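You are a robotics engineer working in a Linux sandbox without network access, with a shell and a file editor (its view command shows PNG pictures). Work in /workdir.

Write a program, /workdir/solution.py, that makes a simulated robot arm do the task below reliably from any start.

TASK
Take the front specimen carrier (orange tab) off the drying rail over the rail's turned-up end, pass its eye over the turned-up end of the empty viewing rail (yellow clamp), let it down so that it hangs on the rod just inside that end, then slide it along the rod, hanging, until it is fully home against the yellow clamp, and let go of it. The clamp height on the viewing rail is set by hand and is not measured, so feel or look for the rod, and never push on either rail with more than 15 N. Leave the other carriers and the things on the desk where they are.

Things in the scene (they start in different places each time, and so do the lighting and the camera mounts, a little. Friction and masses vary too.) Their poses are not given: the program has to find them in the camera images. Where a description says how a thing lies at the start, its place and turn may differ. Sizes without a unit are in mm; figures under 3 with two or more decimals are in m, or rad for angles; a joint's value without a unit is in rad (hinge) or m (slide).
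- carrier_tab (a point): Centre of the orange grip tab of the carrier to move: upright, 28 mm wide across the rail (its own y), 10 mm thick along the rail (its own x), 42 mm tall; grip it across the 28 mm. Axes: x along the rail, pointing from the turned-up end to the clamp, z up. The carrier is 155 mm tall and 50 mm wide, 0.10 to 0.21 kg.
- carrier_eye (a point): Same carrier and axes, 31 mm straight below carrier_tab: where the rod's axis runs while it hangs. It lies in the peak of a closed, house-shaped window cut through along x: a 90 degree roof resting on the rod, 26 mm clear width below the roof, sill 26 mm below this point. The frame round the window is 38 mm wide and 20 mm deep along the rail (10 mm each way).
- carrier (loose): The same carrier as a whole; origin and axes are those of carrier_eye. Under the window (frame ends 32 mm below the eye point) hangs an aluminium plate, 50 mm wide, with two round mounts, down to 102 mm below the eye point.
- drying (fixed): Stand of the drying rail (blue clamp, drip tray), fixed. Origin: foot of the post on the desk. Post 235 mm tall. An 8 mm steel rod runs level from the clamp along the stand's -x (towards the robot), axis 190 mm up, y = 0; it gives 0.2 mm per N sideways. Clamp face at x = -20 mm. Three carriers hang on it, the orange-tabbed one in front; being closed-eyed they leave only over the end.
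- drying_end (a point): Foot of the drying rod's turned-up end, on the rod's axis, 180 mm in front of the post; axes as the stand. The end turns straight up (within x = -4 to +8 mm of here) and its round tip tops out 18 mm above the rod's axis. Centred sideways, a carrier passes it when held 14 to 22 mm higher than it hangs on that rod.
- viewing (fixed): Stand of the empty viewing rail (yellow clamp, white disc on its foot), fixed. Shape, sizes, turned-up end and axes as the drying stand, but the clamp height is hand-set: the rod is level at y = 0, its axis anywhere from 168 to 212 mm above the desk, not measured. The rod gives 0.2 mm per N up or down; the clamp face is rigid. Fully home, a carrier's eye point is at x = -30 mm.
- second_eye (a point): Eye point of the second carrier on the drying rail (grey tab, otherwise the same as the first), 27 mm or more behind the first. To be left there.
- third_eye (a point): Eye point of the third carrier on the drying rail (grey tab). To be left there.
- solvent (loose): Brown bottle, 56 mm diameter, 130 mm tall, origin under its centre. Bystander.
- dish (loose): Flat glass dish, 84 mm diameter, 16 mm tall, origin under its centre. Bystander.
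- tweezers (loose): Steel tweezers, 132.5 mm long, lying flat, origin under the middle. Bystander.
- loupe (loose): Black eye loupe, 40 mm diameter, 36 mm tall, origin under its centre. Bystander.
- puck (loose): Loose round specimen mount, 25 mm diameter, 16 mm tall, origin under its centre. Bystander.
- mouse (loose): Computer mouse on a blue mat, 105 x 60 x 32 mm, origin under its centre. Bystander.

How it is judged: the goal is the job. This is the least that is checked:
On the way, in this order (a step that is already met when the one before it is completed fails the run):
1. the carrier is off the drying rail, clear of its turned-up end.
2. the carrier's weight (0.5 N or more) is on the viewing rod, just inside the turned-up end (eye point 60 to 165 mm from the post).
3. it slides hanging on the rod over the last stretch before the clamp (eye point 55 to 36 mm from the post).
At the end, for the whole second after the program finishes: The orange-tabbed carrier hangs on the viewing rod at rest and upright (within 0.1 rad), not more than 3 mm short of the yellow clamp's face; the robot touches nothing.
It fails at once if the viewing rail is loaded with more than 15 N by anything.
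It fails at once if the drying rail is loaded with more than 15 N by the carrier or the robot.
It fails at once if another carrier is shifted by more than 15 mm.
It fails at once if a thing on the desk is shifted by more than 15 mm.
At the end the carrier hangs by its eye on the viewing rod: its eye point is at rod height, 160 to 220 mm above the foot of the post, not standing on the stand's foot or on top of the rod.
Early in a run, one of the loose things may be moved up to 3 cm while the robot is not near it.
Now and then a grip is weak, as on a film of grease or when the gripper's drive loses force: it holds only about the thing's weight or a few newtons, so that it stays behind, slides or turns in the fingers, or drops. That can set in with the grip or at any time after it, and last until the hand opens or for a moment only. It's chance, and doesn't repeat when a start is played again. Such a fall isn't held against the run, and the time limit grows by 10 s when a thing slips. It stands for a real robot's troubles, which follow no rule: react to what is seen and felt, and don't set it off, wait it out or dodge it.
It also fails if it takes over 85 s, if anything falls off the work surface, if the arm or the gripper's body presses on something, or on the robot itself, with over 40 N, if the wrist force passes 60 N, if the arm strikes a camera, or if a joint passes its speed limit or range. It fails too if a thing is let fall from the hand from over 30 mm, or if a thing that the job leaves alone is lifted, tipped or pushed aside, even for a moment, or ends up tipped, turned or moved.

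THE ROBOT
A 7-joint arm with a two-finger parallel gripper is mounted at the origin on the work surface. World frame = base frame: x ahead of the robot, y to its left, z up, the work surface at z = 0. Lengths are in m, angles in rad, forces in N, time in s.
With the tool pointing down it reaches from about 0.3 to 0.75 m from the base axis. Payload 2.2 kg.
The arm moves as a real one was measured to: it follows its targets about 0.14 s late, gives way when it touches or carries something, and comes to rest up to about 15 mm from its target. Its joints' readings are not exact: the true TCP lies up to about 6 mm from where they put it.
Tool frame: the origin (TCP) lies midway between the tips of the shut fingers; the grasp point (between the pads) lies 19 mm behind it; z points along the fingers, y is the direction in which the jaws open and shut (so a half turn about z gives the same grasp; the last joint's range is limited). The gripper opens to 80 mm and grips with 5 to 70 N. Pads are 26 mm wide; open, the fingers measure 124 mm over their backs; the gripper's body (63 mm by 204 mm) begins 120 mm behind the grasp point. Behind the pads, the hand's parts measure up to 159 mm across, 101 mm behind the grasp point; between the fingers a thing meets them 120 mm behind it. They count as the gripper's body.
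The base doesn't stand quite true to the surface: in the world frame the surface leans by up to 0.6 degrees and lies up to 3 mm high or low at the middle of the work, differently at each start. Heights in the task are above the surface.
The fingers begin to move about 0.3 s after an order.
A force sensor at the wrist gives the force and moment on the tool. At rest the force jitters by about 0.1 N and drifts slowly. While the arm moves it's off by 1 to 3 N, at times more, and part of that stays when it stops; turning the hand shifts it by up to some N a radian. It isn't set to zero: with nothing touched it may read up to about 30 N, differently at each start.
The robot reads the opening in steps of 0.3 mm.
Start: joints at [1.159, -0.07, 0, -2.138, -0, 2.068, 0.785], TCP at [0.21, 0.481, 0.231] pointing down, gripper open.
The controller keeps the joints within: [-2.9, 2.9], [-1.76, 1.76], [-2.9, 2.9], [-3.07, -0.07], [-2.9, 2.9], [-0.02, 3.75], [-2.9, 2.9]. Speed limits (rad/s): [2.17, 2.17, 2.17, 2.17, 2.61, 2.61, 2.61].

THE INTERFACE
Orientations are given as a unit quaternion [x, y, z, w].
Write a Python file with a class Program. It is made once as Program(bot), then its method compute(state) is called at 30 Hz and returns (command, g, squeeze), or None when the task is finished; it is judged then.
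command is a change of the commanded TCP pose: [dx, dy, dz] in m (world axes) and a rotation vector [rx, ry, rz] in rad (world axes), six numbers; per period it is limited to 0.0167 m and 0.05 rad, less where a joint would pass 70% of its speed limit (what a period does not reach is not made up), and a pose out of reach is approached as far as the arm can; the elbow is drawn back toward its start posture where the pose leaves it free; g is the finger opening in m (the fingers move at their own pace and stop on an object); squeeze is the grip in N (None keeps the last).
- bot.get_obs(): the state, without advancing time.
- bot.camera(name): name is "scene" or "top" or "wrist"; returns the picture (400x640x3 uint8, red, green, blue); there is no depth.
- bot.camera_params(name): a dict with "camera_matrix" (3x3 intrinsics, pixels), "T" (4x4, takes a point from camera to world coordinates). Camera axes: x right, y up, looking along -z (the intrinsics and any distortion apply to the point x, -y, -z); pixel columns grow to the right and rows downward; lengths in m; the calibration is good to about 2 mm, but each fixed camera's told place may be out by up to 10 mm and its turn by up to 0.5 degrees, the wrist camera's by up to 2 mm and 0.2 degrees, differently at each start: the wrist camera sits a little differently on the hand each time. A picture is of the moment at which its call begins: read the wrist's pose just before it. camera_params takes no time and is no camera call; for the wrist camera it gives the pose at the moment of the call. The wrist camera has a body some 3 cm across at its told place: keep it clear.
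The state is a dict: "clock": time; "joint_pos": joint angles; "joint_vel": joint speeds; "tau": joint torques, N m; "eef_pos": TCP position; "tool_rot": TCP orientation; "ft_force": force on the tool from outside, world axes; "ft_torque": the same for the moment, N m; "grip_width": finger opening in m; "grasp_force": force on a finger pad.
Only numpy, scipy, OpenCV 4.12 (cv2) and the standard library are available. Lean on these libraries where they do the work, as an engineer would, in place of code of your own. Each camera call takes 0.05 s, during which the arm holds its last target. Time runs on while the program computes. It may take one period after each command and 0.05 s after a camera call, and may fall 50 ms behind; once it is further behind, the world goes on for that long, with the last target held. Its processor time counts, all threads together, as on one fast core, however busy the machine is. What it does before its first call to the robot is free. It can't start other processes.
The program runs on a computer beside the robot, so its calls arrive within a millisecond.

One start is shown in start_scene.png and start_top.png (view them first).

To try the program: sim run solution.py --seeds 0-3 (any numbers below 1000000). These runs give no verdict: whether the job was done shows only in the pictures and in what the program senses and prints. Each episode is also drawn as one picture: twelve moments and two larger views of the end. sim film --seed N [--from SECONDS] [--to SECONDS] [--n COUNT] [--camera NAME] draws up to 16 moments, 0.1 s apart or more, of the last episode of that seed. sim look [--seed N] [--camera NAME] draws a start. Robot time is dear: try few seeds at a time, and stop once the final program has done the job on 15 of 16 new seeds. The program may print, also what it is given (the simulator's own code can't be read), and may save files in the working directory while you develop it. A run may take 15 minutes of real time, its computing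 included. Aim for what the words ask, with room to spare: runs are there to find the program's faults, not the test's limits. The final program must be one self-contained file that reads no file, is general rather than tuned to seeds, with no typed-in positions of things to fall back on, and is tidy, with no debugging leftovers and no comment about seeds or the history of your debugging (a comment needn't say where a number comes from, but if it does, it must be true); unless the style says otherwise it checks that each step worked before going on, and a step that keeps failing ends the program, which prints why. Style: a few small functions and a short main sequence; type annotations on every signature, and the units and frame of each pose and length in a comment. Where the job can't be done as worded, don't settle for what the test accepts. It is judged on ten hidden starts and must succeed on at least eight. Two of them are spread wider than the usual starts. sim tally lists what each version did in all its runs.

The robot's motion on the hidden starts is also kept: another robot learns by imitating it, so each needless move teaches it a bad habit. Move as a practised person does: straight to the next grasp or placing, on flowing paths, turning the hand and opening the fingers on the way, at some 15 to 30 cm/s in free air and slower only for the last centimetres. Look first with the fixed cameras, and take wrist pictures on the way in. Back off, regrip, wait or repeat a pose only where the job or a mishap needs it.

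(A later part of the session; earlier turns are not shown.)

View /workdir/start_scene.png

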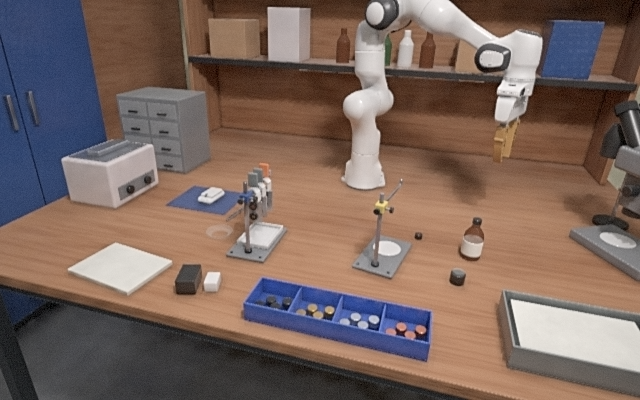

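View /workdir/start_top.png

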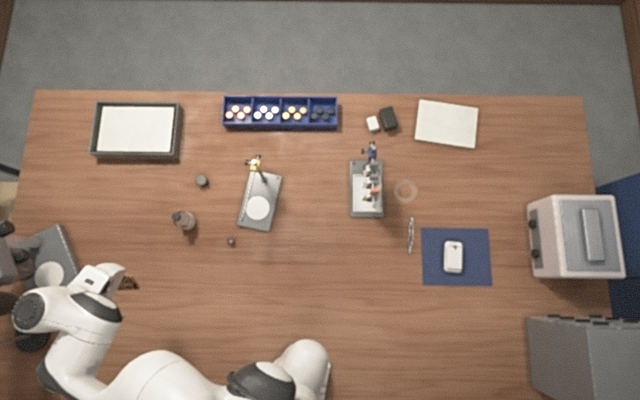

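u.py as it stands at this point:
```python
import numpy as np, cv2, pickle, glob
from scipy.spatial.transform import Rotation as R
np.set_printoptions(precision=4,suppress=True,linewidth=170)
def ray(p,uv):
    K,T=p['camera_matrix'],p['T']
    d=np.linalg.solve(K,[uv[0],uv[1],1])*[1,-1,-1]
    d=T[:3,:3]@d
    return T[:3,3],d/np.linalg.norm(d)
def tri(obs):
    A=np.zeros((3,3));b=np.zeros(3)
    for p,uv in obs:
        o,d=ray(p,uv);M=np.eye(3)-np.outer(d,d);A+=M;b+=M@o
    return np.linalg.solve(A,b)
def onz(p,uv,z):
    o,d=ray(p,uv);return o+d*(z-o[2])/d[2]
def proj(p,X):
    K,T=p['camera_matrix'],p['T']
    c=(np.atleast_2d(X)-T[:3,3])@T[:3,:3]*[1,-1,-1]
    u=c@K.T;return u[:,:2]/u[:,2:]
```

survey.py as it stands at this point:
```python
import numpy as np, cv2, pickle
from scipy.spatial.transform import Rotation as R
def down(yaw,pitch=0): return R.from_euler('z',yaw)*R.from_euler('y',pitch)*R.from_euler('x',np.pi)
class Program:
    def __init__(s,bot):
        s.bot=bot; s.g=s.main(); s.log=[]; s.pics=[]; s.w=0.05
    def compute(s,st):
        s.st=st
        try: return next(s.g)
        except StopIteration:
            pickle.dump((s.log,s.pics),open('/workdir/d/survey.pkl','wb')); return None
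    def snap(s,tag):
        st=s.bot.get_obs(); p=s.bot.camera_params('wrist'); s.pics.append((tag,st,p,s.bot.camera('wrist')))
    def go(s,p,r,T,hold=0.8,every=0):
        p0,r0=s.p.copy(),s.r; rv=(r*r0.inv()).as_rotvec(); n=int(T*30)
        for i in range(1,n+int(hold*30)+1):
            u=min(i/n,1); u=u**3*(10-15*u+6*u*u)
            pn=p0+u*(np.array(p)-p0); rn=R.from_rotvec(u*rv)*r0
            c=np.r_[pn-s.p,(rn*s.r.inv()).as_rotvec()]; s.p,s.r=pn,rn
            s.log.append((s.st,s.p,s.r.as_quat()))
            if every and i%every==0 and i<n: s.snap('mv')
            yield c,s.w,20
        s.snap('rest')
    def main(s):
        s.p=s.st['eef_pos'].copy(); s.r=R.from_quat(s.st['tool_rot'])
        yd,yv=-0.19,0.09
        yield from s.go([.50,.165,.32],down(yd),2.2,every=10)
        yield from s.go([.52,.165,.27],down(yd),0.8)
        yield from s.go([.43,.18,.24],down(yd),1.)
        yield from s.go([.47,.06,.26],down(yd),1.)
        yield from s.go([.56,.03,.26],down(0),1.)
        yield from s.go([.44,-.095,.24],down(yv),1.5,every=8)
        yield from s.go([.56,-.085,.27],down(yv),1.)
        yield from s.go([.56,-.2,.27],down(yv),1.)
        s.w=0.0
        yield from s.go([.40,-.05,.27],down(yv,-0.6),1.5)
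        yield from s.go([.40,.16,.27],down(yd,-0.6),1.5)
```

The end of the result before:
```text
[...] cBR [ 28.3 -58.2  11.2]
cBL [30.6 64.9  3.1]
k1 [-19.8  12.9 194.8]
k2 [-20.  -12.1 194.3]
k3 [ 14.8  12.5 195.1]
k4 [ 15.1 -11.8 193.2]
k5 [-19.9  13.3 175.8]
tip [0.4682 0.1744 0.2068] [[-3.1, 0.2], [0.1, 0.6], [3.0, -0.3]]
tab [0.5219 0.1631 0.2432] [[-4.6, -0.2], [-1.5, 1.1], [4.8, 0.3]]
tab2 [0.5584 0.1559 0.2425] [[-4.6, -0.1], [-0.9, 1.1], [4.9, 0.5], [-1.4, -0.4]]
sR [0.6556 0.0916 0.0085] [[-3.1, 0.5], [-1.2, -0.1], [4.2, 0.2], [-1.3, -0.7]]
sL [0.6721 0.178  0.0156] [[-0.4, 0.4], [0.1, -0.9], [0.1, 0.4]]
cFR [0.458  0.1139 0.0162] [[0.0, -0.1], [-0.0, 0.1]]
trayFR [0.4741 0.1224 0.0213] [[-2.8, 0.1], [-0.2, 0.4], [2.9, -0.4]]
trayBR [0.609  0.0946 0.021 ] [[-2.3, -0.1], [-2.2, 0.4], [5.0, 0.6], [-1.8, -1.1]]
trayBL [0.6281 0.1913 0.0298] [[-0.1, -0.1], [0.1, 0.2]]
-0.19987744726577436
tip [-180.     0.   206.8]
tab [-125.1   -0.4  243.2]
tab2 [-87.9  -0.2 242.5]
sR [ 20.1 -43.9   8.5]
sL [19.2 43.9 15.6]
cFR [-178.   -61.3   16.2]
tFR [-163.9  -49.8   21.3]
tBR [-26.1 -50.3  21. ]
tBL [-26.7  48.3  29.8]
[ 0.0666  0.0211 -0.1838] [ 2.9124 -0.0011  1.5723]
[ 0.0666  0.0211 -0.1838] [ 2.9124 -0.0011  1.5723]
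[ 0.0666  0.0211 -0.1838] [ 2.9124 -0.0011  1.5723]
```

```bash
cd /workdir; cat > survey2.py <<'E'
exec(open('/workdir/survey.py').read().replace("survey.pkl","survey2.pkl"))
def main(s):
    s.p=s.st['eef_pos'].copy(); s.r=R.from_quat(s.st['tool_rot']); s.w=0.05
    yv=0.082; c=np.array([.56,-.11,.275])
    yield from s.go(c+[0,0,.03],down(yv),2.6,hold=.3)
    for d in [(0,0,0),(0,-.04,0),(0,0,0),(0,.04,0),(0,0,0),(-.04,0,0),(0,0,0),(.03,0,0),(0,0,0),(0,0,-.02),(0,0,0)]:
        yield from s.go(c+d,down(yv),0.8,hold=.5,every=8)
Program.main=main
E
sim run survey2.py --seeds 0
cat > tr.py <<'E'
from u import *
from scipy.optimize import least_squares
def place(q,P): return R.from_rotvec([q[3],q[4],0]).apply(R.from_euler('z',q[5]).apply(P))+q[:3]
def unplace(q,P): return R.from_euler('z',-q[5]).apply(R.from_rotvec([-q[3],-q[4],0]).apply(P-q[:3]))
def chain(P): P=np.array(P); return np.stack([P[:-1],P[1:]],1)
G=dict(x0=-.180,x1=.030,w=.060,zp=.011,dx=-.105,dr=.041,dz=.013,rr=.004,tx=-.180,pr=.007)
def model(cam,h,G):
    S=[];K=[]
    def add(s,k): S.append(s); K.extend([k]*len(s))
    c=[(G['x0'],-G['w']),(G['x1'],-G['w']),(G['x1'],G['w']),(G['x0'],G['w'])]
    for i in range(4):
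        a,b=np.array(c[i]),np.array(c[(i+1)%4]); n=np.array([(b-a)[1],-(b-a)[0]])
        z=0.001 if (cam[:2]-a)@n>0 else G['zp']
        t=np.linspace(.05,.95,9 if i%2==0 else 6)[:,None]
        add(chain(np.c_[a+t*(b-a),np.full(len(t),z)]),0)
    t=np.linspace(0,2*np.pi,25)
    add(chain(np.c_[G['dx']+G['dr']*np.cos(t),G['dr']*np.sin(t),0*t+G['dz']]),1)
    v=np.array([0,cam[1],cam[2]-h]);v/=np.linalg.norm(v);n=np.cross([1,0,0],v)*G['rr']
    x=np.linspace(-.172,-.025,11); ax=np.c_[x,0*x,0*x+h]
    add(chain(ax+n),2);add(chain((ax-n)[::-1]),2)
    tip=np.array([G['tx'],0,h+.014]);v=cam-tip;v/=np.linalg.norm(v)
    e1=np.cross([0,0,1],v);e1/=np.linalg.norm(e1);e2=np.cross(v,e1)
    t=np.linspace(0,np.pi,6)[:,None]
    add(chain(tip+G['rr']*1.05*(np.cos(t)*e1+np.sin(t)*e2)),3)
    t=np.linspace(0,2*np.pi,9)
    add(chain(np.c_[G['pr']*np.cos(t),G['pr']*np.sin(t),0*t+.235]),4)
    return np.vstack(S),np.array(K)
def fingers(p,st):
    m=np.zeros((400,640),np.uint8);w=st['grip_width']/2;r=R.from_quat(st['tool_rot'])
    for s in(-1,1):
        P=[(x,s*y,z) for x in(-.016,.016) for y,z in[(w-.002,.002),(w+.003,.002),(w-.002,-.12),(w+.04,-.07),(w+.04,-.12)]]
        cv2.fillConvexPoly(m,cv2.convexHull(proj(p,r.apply(P)+st['eef_pos']).astype(np.int32)),1)
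    return m
def measure(p,st,im,q,G,rad):
    S,K=model(unplace(q,p['T'][:3,3]),q[6],G)
    uv=proj(p,place(q,S.reshape(-1,3))).reshape(-1,2,2)
    d=uv[:,1]-uv[:,0];d/=np.linalg.norm(d,axis=1)[:,None];n=np.c_[-d[:,1],d[:,0]]
    t=np.linspace(.1,.9,7)[None,None,:,None];o=np.arange(-rad-1,rad+1.1,.5)
    g=(uv[:,0,None,None]*(1-t)+uv[:,1,None,None]*t+n[:,None,None]*o[None,:,None,None]).astype(np.float32)
    f=im.astype(np.float32);f[fingers(p,st)>0]=np.nan
    s=cv2.remap(f,g.reshape(len(S),-1,2),None,cv2.INTER_LINEAR,borderValue=(np.nan,)*3).reshape(len(S),len(o),7,3).mean(2)+8
    L=np.log(s.sum(2));C=(s[...,0]-s[...,2])/s.sum(2)
    dL=L[:,4:]-L[:,:-4];dC=C[:,4:]-C[:,:-4];o=o[2:-2]
    sc=np.where(K[:,None]==0,4*dC,np.where(K[:,None]==1,-dL,np.hypot(dL*.5,4*dC)))
    ok=np.isfinite(sc).all(1);sc=np.nan_to_num(sc)
    i=(sc*np.exp(-.5*(o/rad)**2)).argmax(1).clip(1,len(o)-2);r=np.arange(len(S))
    a,b,c=sc[r,i-1],sc[r,i],sc[r,i+1]
    off=o[i]+.5*np.clip(.5*(a-c)/np.minimum(a-2*b+c,-1e-6),-1,1)
    ok&=b>.12
    return uv.mean(1)+off[:,None]*n,n,ok,K
def resid(p,q,G,m):
    S,K=model(unplace(q,p['T'][:3,3]),q[6],G)
    return ((proj(p,place(q,S.mean(1)))-m[0])*m[1]).sum(1)[m[2]]
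def fit(p,st,im,q0,sig,G,rads=(12,8,4,3)):
    q=q0.copy()
    for rad in rads:
        m=measure(p,st,im,q,G,rad)
        def f(x):
            r=resid(p,q0+x*sig,G,m);s=rad/6
            return np.r_[np.sign(r)*s*np.sqrt(np.log1p((r/s)**2))/.5,x]
        q=q0+least_squares(f,(q-q0)/sig).x*sig
    return q,m
def draw(p,st,im,q,G,m,f=3):
    o=cv2.resize(im,None,fx=f,fy=f,interpolation=cv2.INTER_CUBIC)
    S,K=model(unplace(q,p['T'][:3,3]),q[6],G)
    uv=((proj(p,place(q,S.reshape(-1,3))).reshape(-1,2,2)+.5)*f-.5).round().astype(int)
    for a,b in uv: cv2.line(o,tuple(a),tuple(b),(0,255,0),1)
    for c in m[0][m[2]]: cv2.circle(o,tuple(((c+.5)*f-.5).round().astype(int)),2,(255,0,0),-1)
    cs,_=cv2.findContours(fingers(p,st),cv2.RETR_LIST,cv2.CHAIN_APPROX_SIMPLE);cv2.drawContours(o,[c*f for c in cs],-1,(0,0,255))
    return o
if __name__=='__main__':
    pics=pickle.load(open('d/survey.pkl','rb'))[1][7:]+pickle.load(open('d/survey2.pkl','rb'))[1]
    q0=np.array([.6553,-.0847,.002,0,0,.082,.1825]);sig=np.array([.005,.005,.005,.01,.01,.02,.002])
    out=[];D=[]
    for t,st,p,im in pics:
        q,m=fit(p,st,im,q0,sig,G); r=resid(p,q,G,m)
        print(t,st['eef_pos'],m[2].sum(),(q*1000).round(1),'tip',(place(q,[-.18,0,q[6]])*1000).round(1),'%.2f'%np.median(abs(r)))
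        out.append(draw(p,st,im,q,G,m));D.append((p,st,im,q,m))
    pickle.dump(D,open('d/fits.pkl','wb'))
    cv2.imwrite('a.png',np.vstack([np.hstack([out[2][:900,960:],out[3][:900,900:1860]]),np.hstack([out[10][:1050,450:1410],out[9][:1050,450:1410]])])[...,::-1])
E
python3 tr.py
```

View /workdir/a.png

```text
seed 0: ran (20.2 s)
  peaks (forces smoothed over 0.04 s; joint_speed as a share of its limit): {'wrist_N': 1.2, 'joint_speed': 0.3}
seed 0 drawn, picture: /workdir/pics/film_18_0.png
1 run
rest [0.5199 0.1626 0.2671] 43 [654.4 -83.3   3.1  -4.2   0.2  84.1 182.5] tip [475.1 -97.7 185.7] 0.32
rest [0.4349 0.1782 0.2365] 25 [653.5 -86.7  -5.6  -1.1  -3.1  85.1 182.5] tip [ 473.6 -101.8  176.3] 0.26
rest [0.4713 0.0645 0.2532] 56 [654.5 -82.6   4.7  -2.    2.6  78.4 181.1] tip [475.5 -96.4 186.4] 0.33
rest [0.5584 0.0284 0.2555] 62 [653.9 -82.5   6.5  -6.    1.4  83.3 181.3] tip [474.8 -96.4 188.2] 0.52
mv [0.5583 0.0279 0.2554] 60 [653.5 -82.6   5.8  -4.6   1.   84.4 181.5] tip [474.4 -96.9 187.5] 0.51
mv [0.5557 0.0173 0.2535] 65 [654.5 -82.5   8.4  -9.    0.3  81.6 182.2] tip [475.1 -95.5 190.8] 0.44
mv [ 0.5286 -0.0135  0.2471] 61 [654.1 -82.5   0.9   9.3   8.5  83.2 182.4] tip [476.3 -99.2 184.7] 0.25
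mv [ 0.4882 -0.0531  0.243 ] 58 [654.8 -82.6   2.5   9.1   6.   83.1 181.4] tip [476.5 -99.2 184.9] 0.30
mv [ 0.4563 -0.0821  0.2384] 53 [654.6 -83.2   3.6   6.8  11.6  83.  180.7] tip [477.4 -99.4 186.2] 0.39
rest [ 0.4443 -0.0926  0.2364] 52 [654.5 -83.    3.6   6.7  12.6  85.7 180.7] tip [477.5 -99.6 186.4] 0.41
rest [ 0.5582 -0.0869  0.2652] 76 [654.2 -82.8   1.8   8.1  -2.3  82.3 178.8] tip [474.4 -99.1 180.1] 0.56
rest [ 0.5567 -0.1996  0.2665] 67 [653.5 -82.1  -0.5   2.5   4.1  83.3 180.9] tip [474.8 -97.6 181.2] 0.44
rest [ 0.3983 -0.0562  0.266 ] 69 [655.1 -77.3   1.6  15.4   0.2  93.5 181. ] tip [475.9 -96.8 182.3] 0.37
rest [0.3976 0.1517 0.2692] 59 [656.  -75.2  -4.3  34.2   9.3  90.6 188.7] tip [478.5 -98.  185.4] 0.33
rest [ 0.5571 -0.1101  0.3012] 78 [653.8 -83.5   2.    3.8   8.7  82.4 180.3] tip [476.  -99.  183.9] 0.47
mv [ 0.5571 -0.1102  0.3011] 77 [653.8 -83.4   2.    4.1   9.3  82.7 180.3] tip [476.1 -99.  183.9] 0.39
mv [ 0.5571 -0.1106  0.2944] 76 [653.7 -83.2   1.2   4.9  10.2  83.6 181. ] tip [476.2 -99.1 183.9] 0.44
rest [ 0.5583 -0.111   0.2748] 75 [654.  -83.3   1.7   3.8   9.5  83.9 180.5] tip [476.3 -99.1 183.9] 0.33
mv [ 0.5583 -0.1117  0.2746] 75 [653.8 -83.    0.7   5.6  10.9  82.8 181.3] tip [476.4 -98.9 183.9] 0.57
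mv [ 0.5558 -0.1265  0.2746] 76 [653.8 -83.1   1.1   3.2   9.6  85.  180.7] tip [476.2 -99.  183.4] 0.42
rest [ 0.5527 -0.1484  0.2726] 65 [653.3 -82.9   0.2   7.4   7.8  83.9 183.6] tip [475.3 -99.4 185. ] 0.42
mv [ 0.5529 -0.1478  0.2725] 65 [653.6 -82.8   0.7   8.    7.4  84.6 183.6] tip [475.6 -99.5 185.5] 0.37
mv [ 0.5563 -0.1342  0.2723] 74 [653.9 -83.    1.3   3.4   8.9  84.9 180.3] tip [476.1 -98.8 183.2] 0.31
rest [ 0.5613 -0.1114  0.2721] 75 [654.  -82.9   1.3   5.9  10.8  83.3 181.1] tip [476.6 -99.  184.2] 0.36
mv [ 0.5615 -0.1104  0.2721] 75 [654.  -82.9   1.4   5.8  11.   83.6 181. ] tip [476.6 -99.  184.3] 0.40
mv [ 0.564  -0.0959  0.2719] 78 [653.7 -82.9   1.4   5.9  -0.4  82.4 179.2] tip [474.2 -98.8 180.4] 0.57
rest [ 0.5661 -0.0733  0.2703] 69 [654.  -82.5   2.   15.3   1.5  84.7 182.1] tip [ 474.9 -100.5  184.1] 0.39
mv [ 0.5661 -0.0733  0.2703] 69 [654.  -82.5   1.9  15.4   1.5  84.8 182.3] tip [ 474.9 -100.6  184.2] 0.38
mv [ 0.5647 -0.084   0.2703] 76 [654.  -82.7   1.6   8.3  -1.7  82.5 179.4] tip [474.3 -99.  180.6] 0.39
rest [ 0.5604 -0.1089  0.2703] 75 [653.9 -82.8   1.2   5.3  11.2  84.2 181.2] tip [476.6 -98.9 184.4] 0.34
mv [ 0.5604 -0.109   0.2703] 75 [653.9 -82.7   1.2   5.9  11.1  85.6 181.3] tip [476.5 -99.2 184.4] 0.38
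mv [ 0.5523 -0.1104  0.2693] 75 [654.  -82.8   1.1   5.8  10.3  84.3 181.2] tip [476.5 -99.  184.1] 0.46
rest [ 0.5247 -0.1085  0.2712] 73 [653.9 -82.6   0.8   6.9  11.4  83.8 181.2] tip [476.7 -98.9 183.9] 0.42
mv [ 0.5251 -0.1085  0.2713] 73 [654.  -82.6   1.    6.8  11.2  83.4 181.2] tip [476.7 -98.9 184. ] 0.41
mv [ 0.53   -0.1067  0.2728] 70 [654.1 -82.7   1.1   6.7  10.6  83.  181.1] tip [476.6 -98.9 184. ] 0.39
rest [ 0.5566 -0.1083  0.2712] 76 [653.9 -82.7   0.6   6.5  10.8  83.7 181.3] tip [476.5 -98.9 183.7] 0.36
mv [ 0.557  -0.1083  0.2716] 76 [653.9 -82.7   0.7   6.6  11.   83.7 181.4] tip [476.5 -98.9 184. ] 0.42
mv [ 0.5667 -0.1082  0.273 ] 75 [653.9 -82.8   1.3   5.7  10.6  83.6 180.9] tip [476.5 -98.8 184. ] 0.45
rest [ 0.5871 -0.1094  0.2713] 71 [653.6 -82.7   1.2   5.1   0.7  85.9 180. ] tip [474.4 -99.1 181.2] 0.51
mv [ 0.5869 -0.1094  0.2713] 71 [653.5 -82.7   0.6   4.9   1.2  86.9 180.5] tip [474.4 -99.2 181.3] 0.65
mv [ 0.5847 -0.1109  0.2704] 74 [653.8 -82.8   1.8   5.2  -0.3  84.5 179.6] tip [474.4 -98.9 181.3] 0.56
rest [ 0.5663 -0.1104  0.2706] 75 [653.9 -82.8   1.3   6.   10.9  84.1 181. ] tip [476.6 -99.  184.1] 0.48
mv [ 0.5661 -0.1103  0.2702] 77 [654.1 -82.8   1.7   6.   10.1  83.6 180.7] tip [476.5 -98.9 184.1] 0.63
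mv [ 0.5646 -0.1101  0.2639] 74 [653.7 -82.8   1.2   5.4   0.1  83.  179.8] tip [474.4 -98.7 180.9] 0.61
rest [ 0.5624 -0.1096  0.2524] 72 [653.9 -82.8   1.3   5.5  -0.2  83.8 179.7] tip [474.5 -98.9 180.9] 0.49
mv [ 0.5624 -0.1096  0.2524] 72 [653.9 -82.8   1.3   5.5  -0.1  84.4 179.8] tip [474.5 -99.  181. ] 0.51
mv [ 0.5628 -0.1097  0.2544] 72 [653.9 -82.8   1.3   5.2   0.8  84.8 179.9] tip [474.7 -99.  181.3] 0.59
rest [ 0.5633 -0.1097  0.2668] 73 [654.  -82.7   1.3   5.5  10.7  84.7 181. ] tip [476.6 -99.  184.1] 0.39
```

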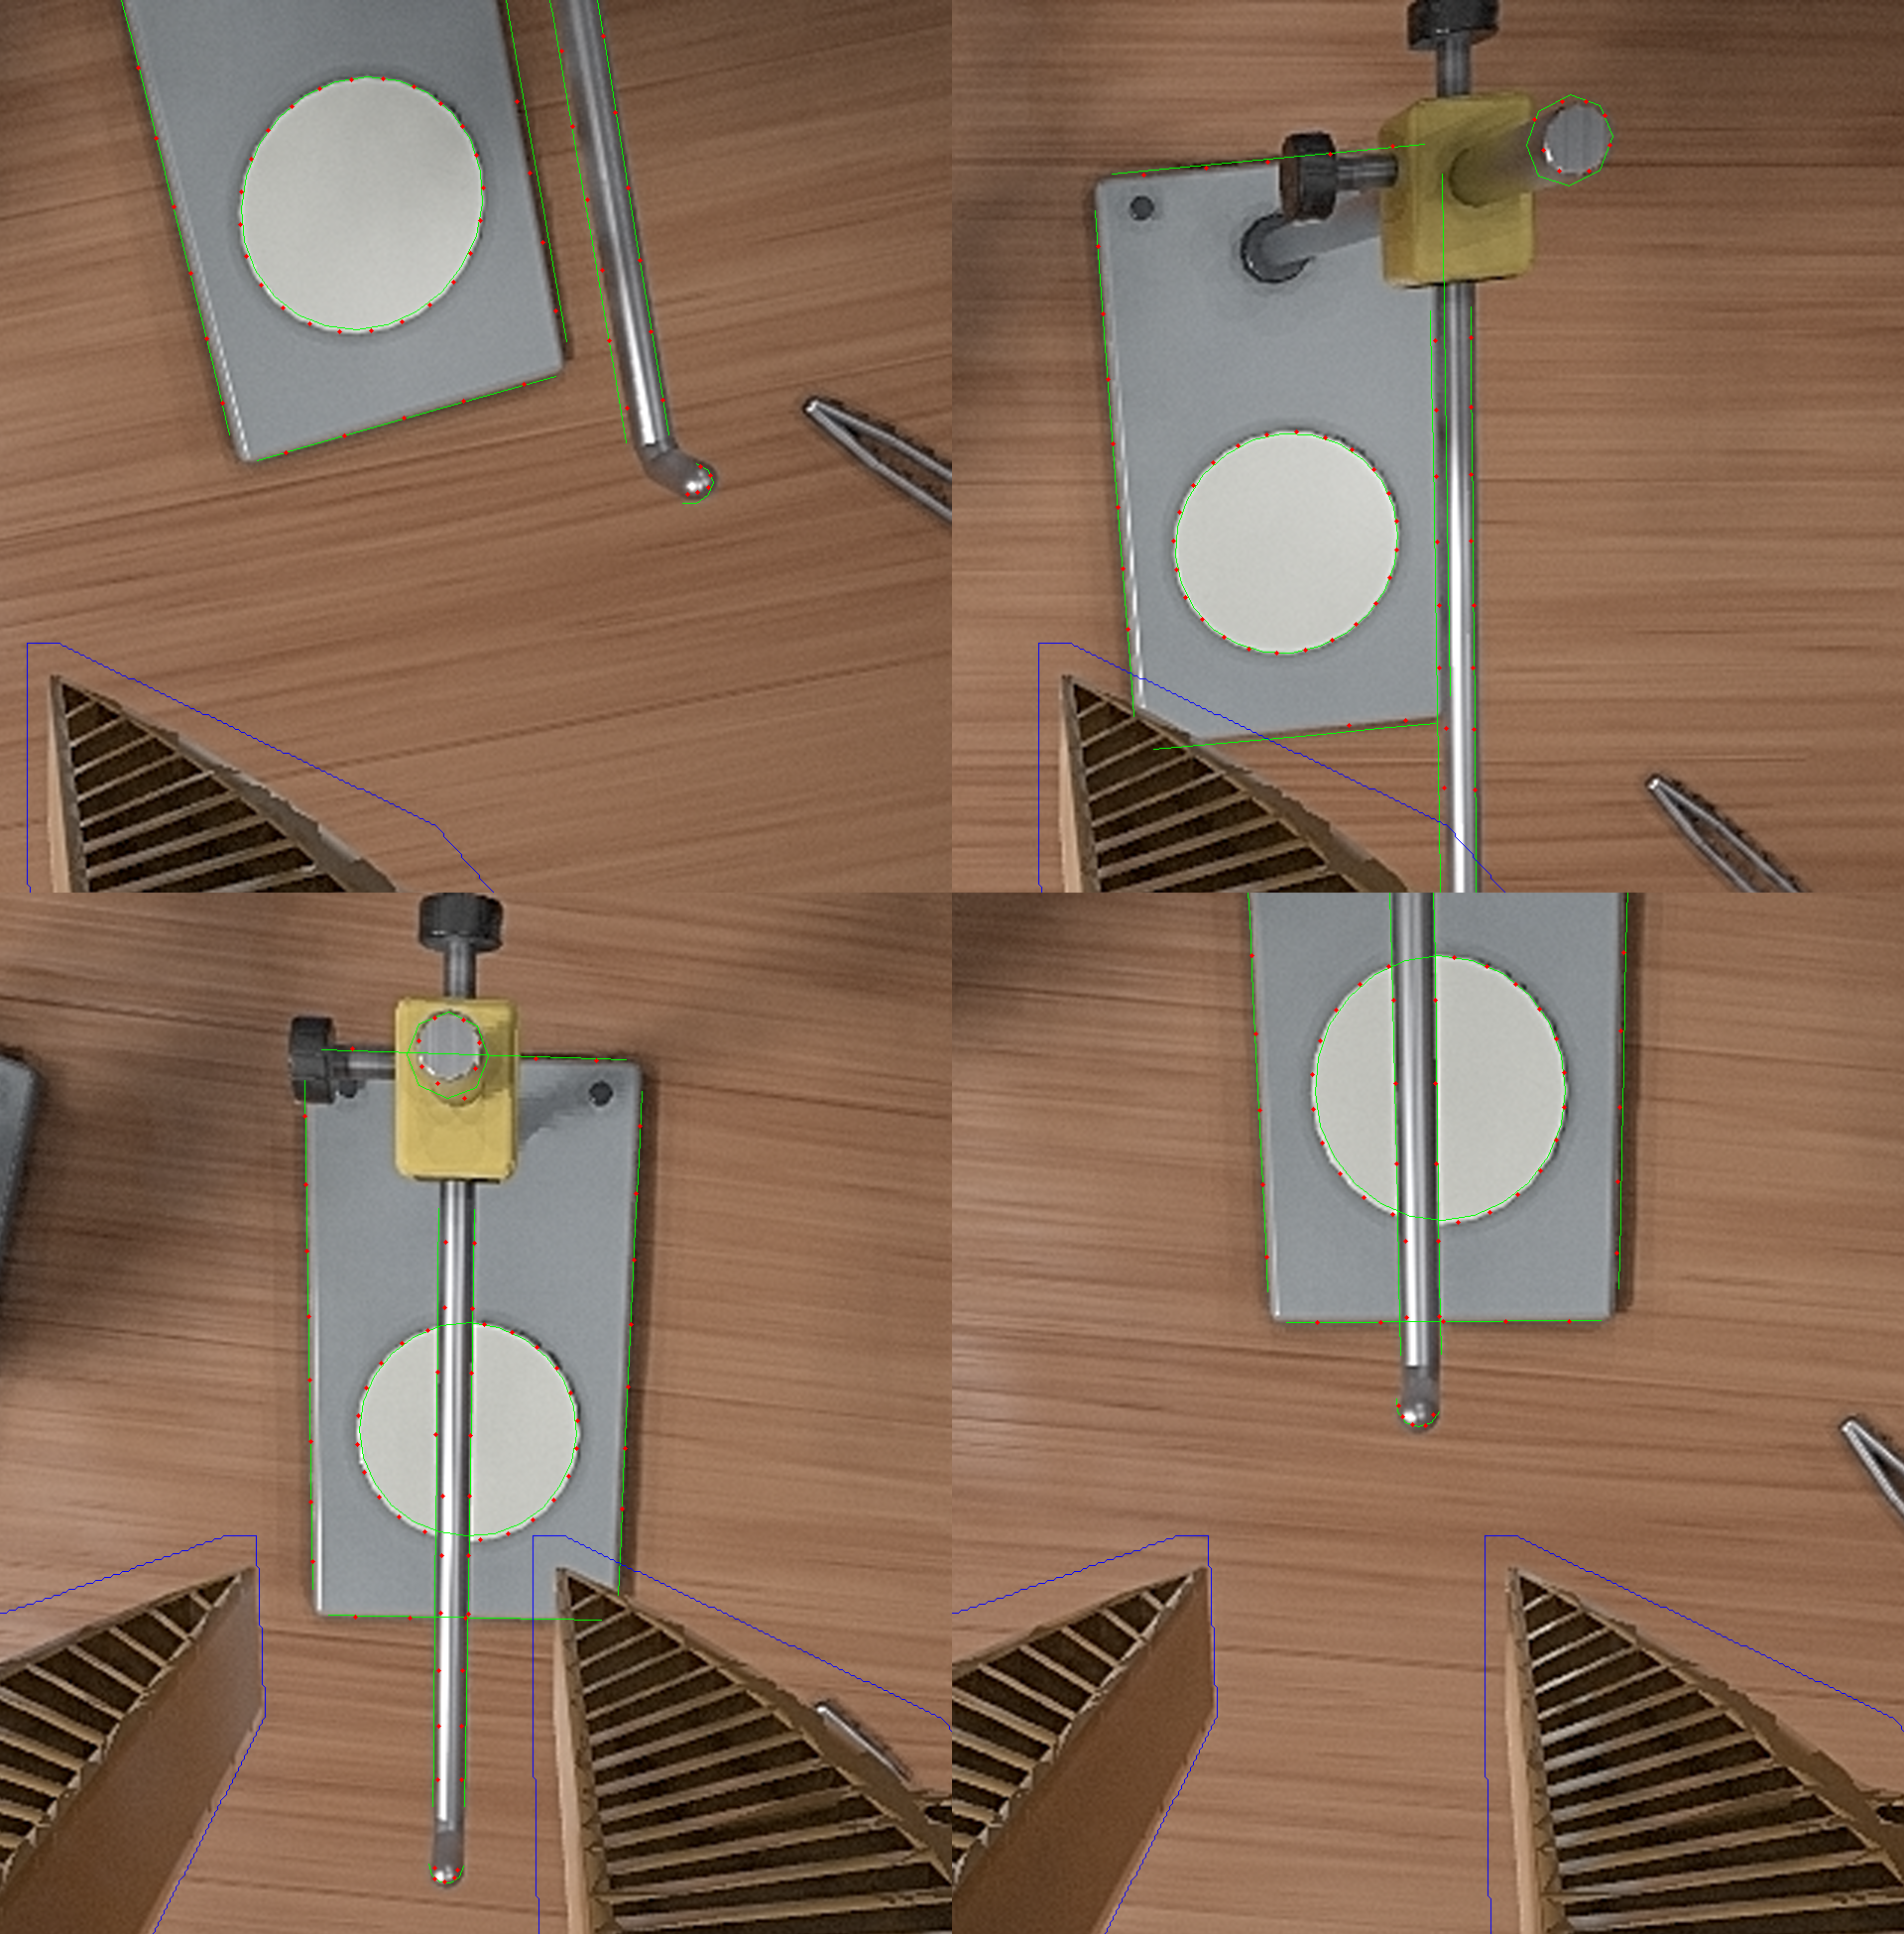

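```bash
cd /workdir; cat > cal.py <<'E'
import tr
from tr import *
src=open('tr.py').read().split("if __name__")[0].replace("np.hypot(dL*.5,4*dC)","np.maximum(dL,0)*.7+4*dC").replace("ok&=b>.12","ok&=(b>.12)&(K!=4)")
exec(src)
pics=pickle.load(open('d/survey.pkl','rb'))[1][9:19]+pickle.load(open('d/survey2.pkl','rb'))[1][::4]
q=np.array([.654,-.083,.002,0.005,0,.083,.181]);ks=['x0','x1','w','zp','dx','dr','dz','rr']
for rad in (6,4,3,3):
    M=[measure(p,st,im,q,G,rad) for t,st,p,im in pics]
    def f(x):
        g=dict(G,**dict(zip(ks,x[7:])))
        return np.concatenate([resid(p[2],x[:7],g,m) for p,m in zip(pics,M)]+[[(x[10]-.011)*3000,(x[0]-.654)*300,x[4]*100]])
    s=least_squares(f,np.r_[q,[G[k] for k in ks]],loss='cauchy',f_scale=.5,x_scale=.001)
    q=s.x[:7];G.update(zip(ks,s.x[7:]));print(q*1000,{k:round(v*1000,1) for k,v in G.items()},np.median(abs(s.fun)))
for p,m in zip(pics,M):
    r=resid(p[2],q,G,m);K=m[3][m[2]];print(p[1]['eef_pos'],[('%d %.2f %.2f'%((K==k).sum(),np.median(r[K==k]),np.median(abs(r[K==k])))) if (K==k).any() else None for k in range(4)])
# arm lag
from scipy.signal import lsim
for fn in ['survey','survey2']:
    log=pickle.load(open(f'd/{fn}.pkl','rb'))[0]
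    t=np.array([l[0]['clock'] for l in log]);c=np.array([l[1] for l in log]);y=np.array([l[0]['eef_pos'] for l in log])
    tt=np.arange(0,t[-1],.005)
    def sim(x):
        u=c[np.searchsorted(t,tt,side='right')-1]
        o=np.array([np.interp(t-x[2],tt,lsim(([1],[x[0]**2,x[1],1]),u[:,k]-u[0,k],tt)[1])+u[0,k] for k in range(3)]).T
        e=o-y;return (e-e.mean(0)).ravel()
    s=least_squares(sim,[.05,.1,.03],diff_step=.02);print(fn,s.x,s.fun.reshape(-1,3).std(0))
E
python3 cal.py
```

```text
[654.6767 -82.5239   5.2881   8.9052   2.0846  84.2449 178.3756] {'x0': np.float64(-180.9), 'x1': np.float64(28.9), 'w': np.float64(60.1), 'zp': np.float64(6.2), 'dx': np.float64(-105.9), 'dr': np.float64(41.9), 'dz': np.float64(12.4), 'rr': np.float64(3.8), 'tx': -180.0, 'pr': 7.0} 0.1640389999935778
[654.564  -82.5511   5.0863   8.7179   2.3058  84.1436 178.591 ] {'x0': np.float64(-180.8), 'x1': np.float64(29.0), 'w': np.float64(60.1), 'zp': np.float64(6.4), 'dx': np.float64(-105.8), 'dr': np.float64(41.9), 'dz': np.float64(12.5), 'rr': np.float64(3.8), 'tx': -180.0, 'pr': 7.0} 0.16417597325777067
[654.631  -82.5466   5.1884   8.6682   2.1873  84.1122 178.5297] {'x0': np.float64(-180.9), 'x1': np.float64(28.9), 'w': np.float64(60.1), 'zp': np.float64(6.2), 'dx': np.float64(-105.9), 'dr': np.float64(41.9), 'dz': np.float64(12.4), 'rr': np.float64(3.9), 'tx': -180.0, 'pr': 7.0} 0.16461551154675286
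[654.6432 -82.5471   5.1796   8.6721   2.1205  84.097  178.5477] {'x0': np.float64(-180.9), 'x1': np.float64(28.9), 'w': np.float64(60.1), 'zp': np.float64(6.3), 'dx': np.float64(-105.9), 'dr': np.float64(41.9), 'dz': np.float64(12.4), 'rr': np.float64(3.9), 'tx': -180.0, 'pr': 7.0} 0.16295538301304552
[0.4713 0.0645 0.2532] ['15 0.12 0.38', '24 0.17 0.63', '12 0.28 0.98', '5 0.86 0.86']
[0.5584 0.0284 0.2555] ['14 0.05 0.10', '24 0.06 0.16', '16 -0.04 0.22', None]
[0.5583 0.0279 0.2554] ['14 0.09 0.10', '24 0.07 0.15', '16 -0.03 0.25', None]
[0.5557 0.0173 0.2535] ['14 0.16 0.18', '24 0.08 0.10', '15 0.01 0.06', None]
[ 0.5286 -0.0135  0.2471] ['21 0.05 0.12', '24 -0.01 0.13', '16 -0.08 0.28', None]
[ 0.4882 -0.0531  0.243 ] ['19 0.10 0.15', '22 0.00 0.13', '16 -0.14 0.38', None]
[ 0.4563 -0.0821  0.2384] ['14 0.18 0.20', '22 0.04 0.17', '12 -0.05 0.56', '5 0.47 0.47']
[ 0.4443 -0.0926  0.2364] ['15 0.21 0.21', '22 0.03 0.18', '10 -0.03 0.56', '5 0.29 0.29']
[ 0.5582 -0.0869  0.2652] ['21 -0.06 0.11', '21 -0.03 0.04', '20 -0.07 0.12', '5 -0.35 0.35']
[ 0.5567 -0.1996  0.2665] ['21 0.06 0.12', '24 -0.03 0.11', '14 0.26 0.35', None]
[ 0.5571 -0.1101  0.3012] ['22 -0.04 0.39', '22 -0.10 0.30', '20 -0.03 0.08', '5 0.54 0.54']
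[ 0.5583 -0.1117  0.2746] ['20 0.02 0.24', '22 -0.06 0.18', '20 -0.03 0.12', '5 -0.21 0.29']
[ 0.5563 -0.1342  0.2723] ['22 -0.14 0.16', '22 -0.05 0.11', '15 -0.02 0.17', '5 0.01 0.12']
[ 0.5661 -0.0733  0.2703] ['22 -0.05 0.11', '21 -0.01 0.09', '14 -0.04 0.10', '4 -0.35 0.56']
[ 0.5604 -0.109   0.2703] ['20 -0.06 0.13', '22 0.00 0.09', '20 0.06 0.15', '5 -0.27 0.40']
[ 0.53   -0.1067  0.2728] ['23 -0.10 0.14', '22 0.02 0.19', '20 -0.05 0.18', '5 0.04 0.10']
[ 0.5871 -0.1094  0.2713] ['17 -0.03 0.09', '22 -0.02 0.18', '20 0.11 0.25', '5 -0.08 0.34']
[ 0.5661 -0.1103  0.2702] ['21 -0.04 0.16', '22 -0.02 0.12', '20 0.11 0.21', '5 -0.12 0.12']
[ 0.5628 -0.1097  0.2544] ['18 -0.03 0.11', '22 -0.04 0.06', '20 0.02 0.15', '5 0.05 0.43']
survey [0.0608 0.1047 0.0885] [0.0049 0.0032 0.0022]
survey2 [0.0911 0.1432 0.0212] [0.0052 0.0025 0.0021]
```

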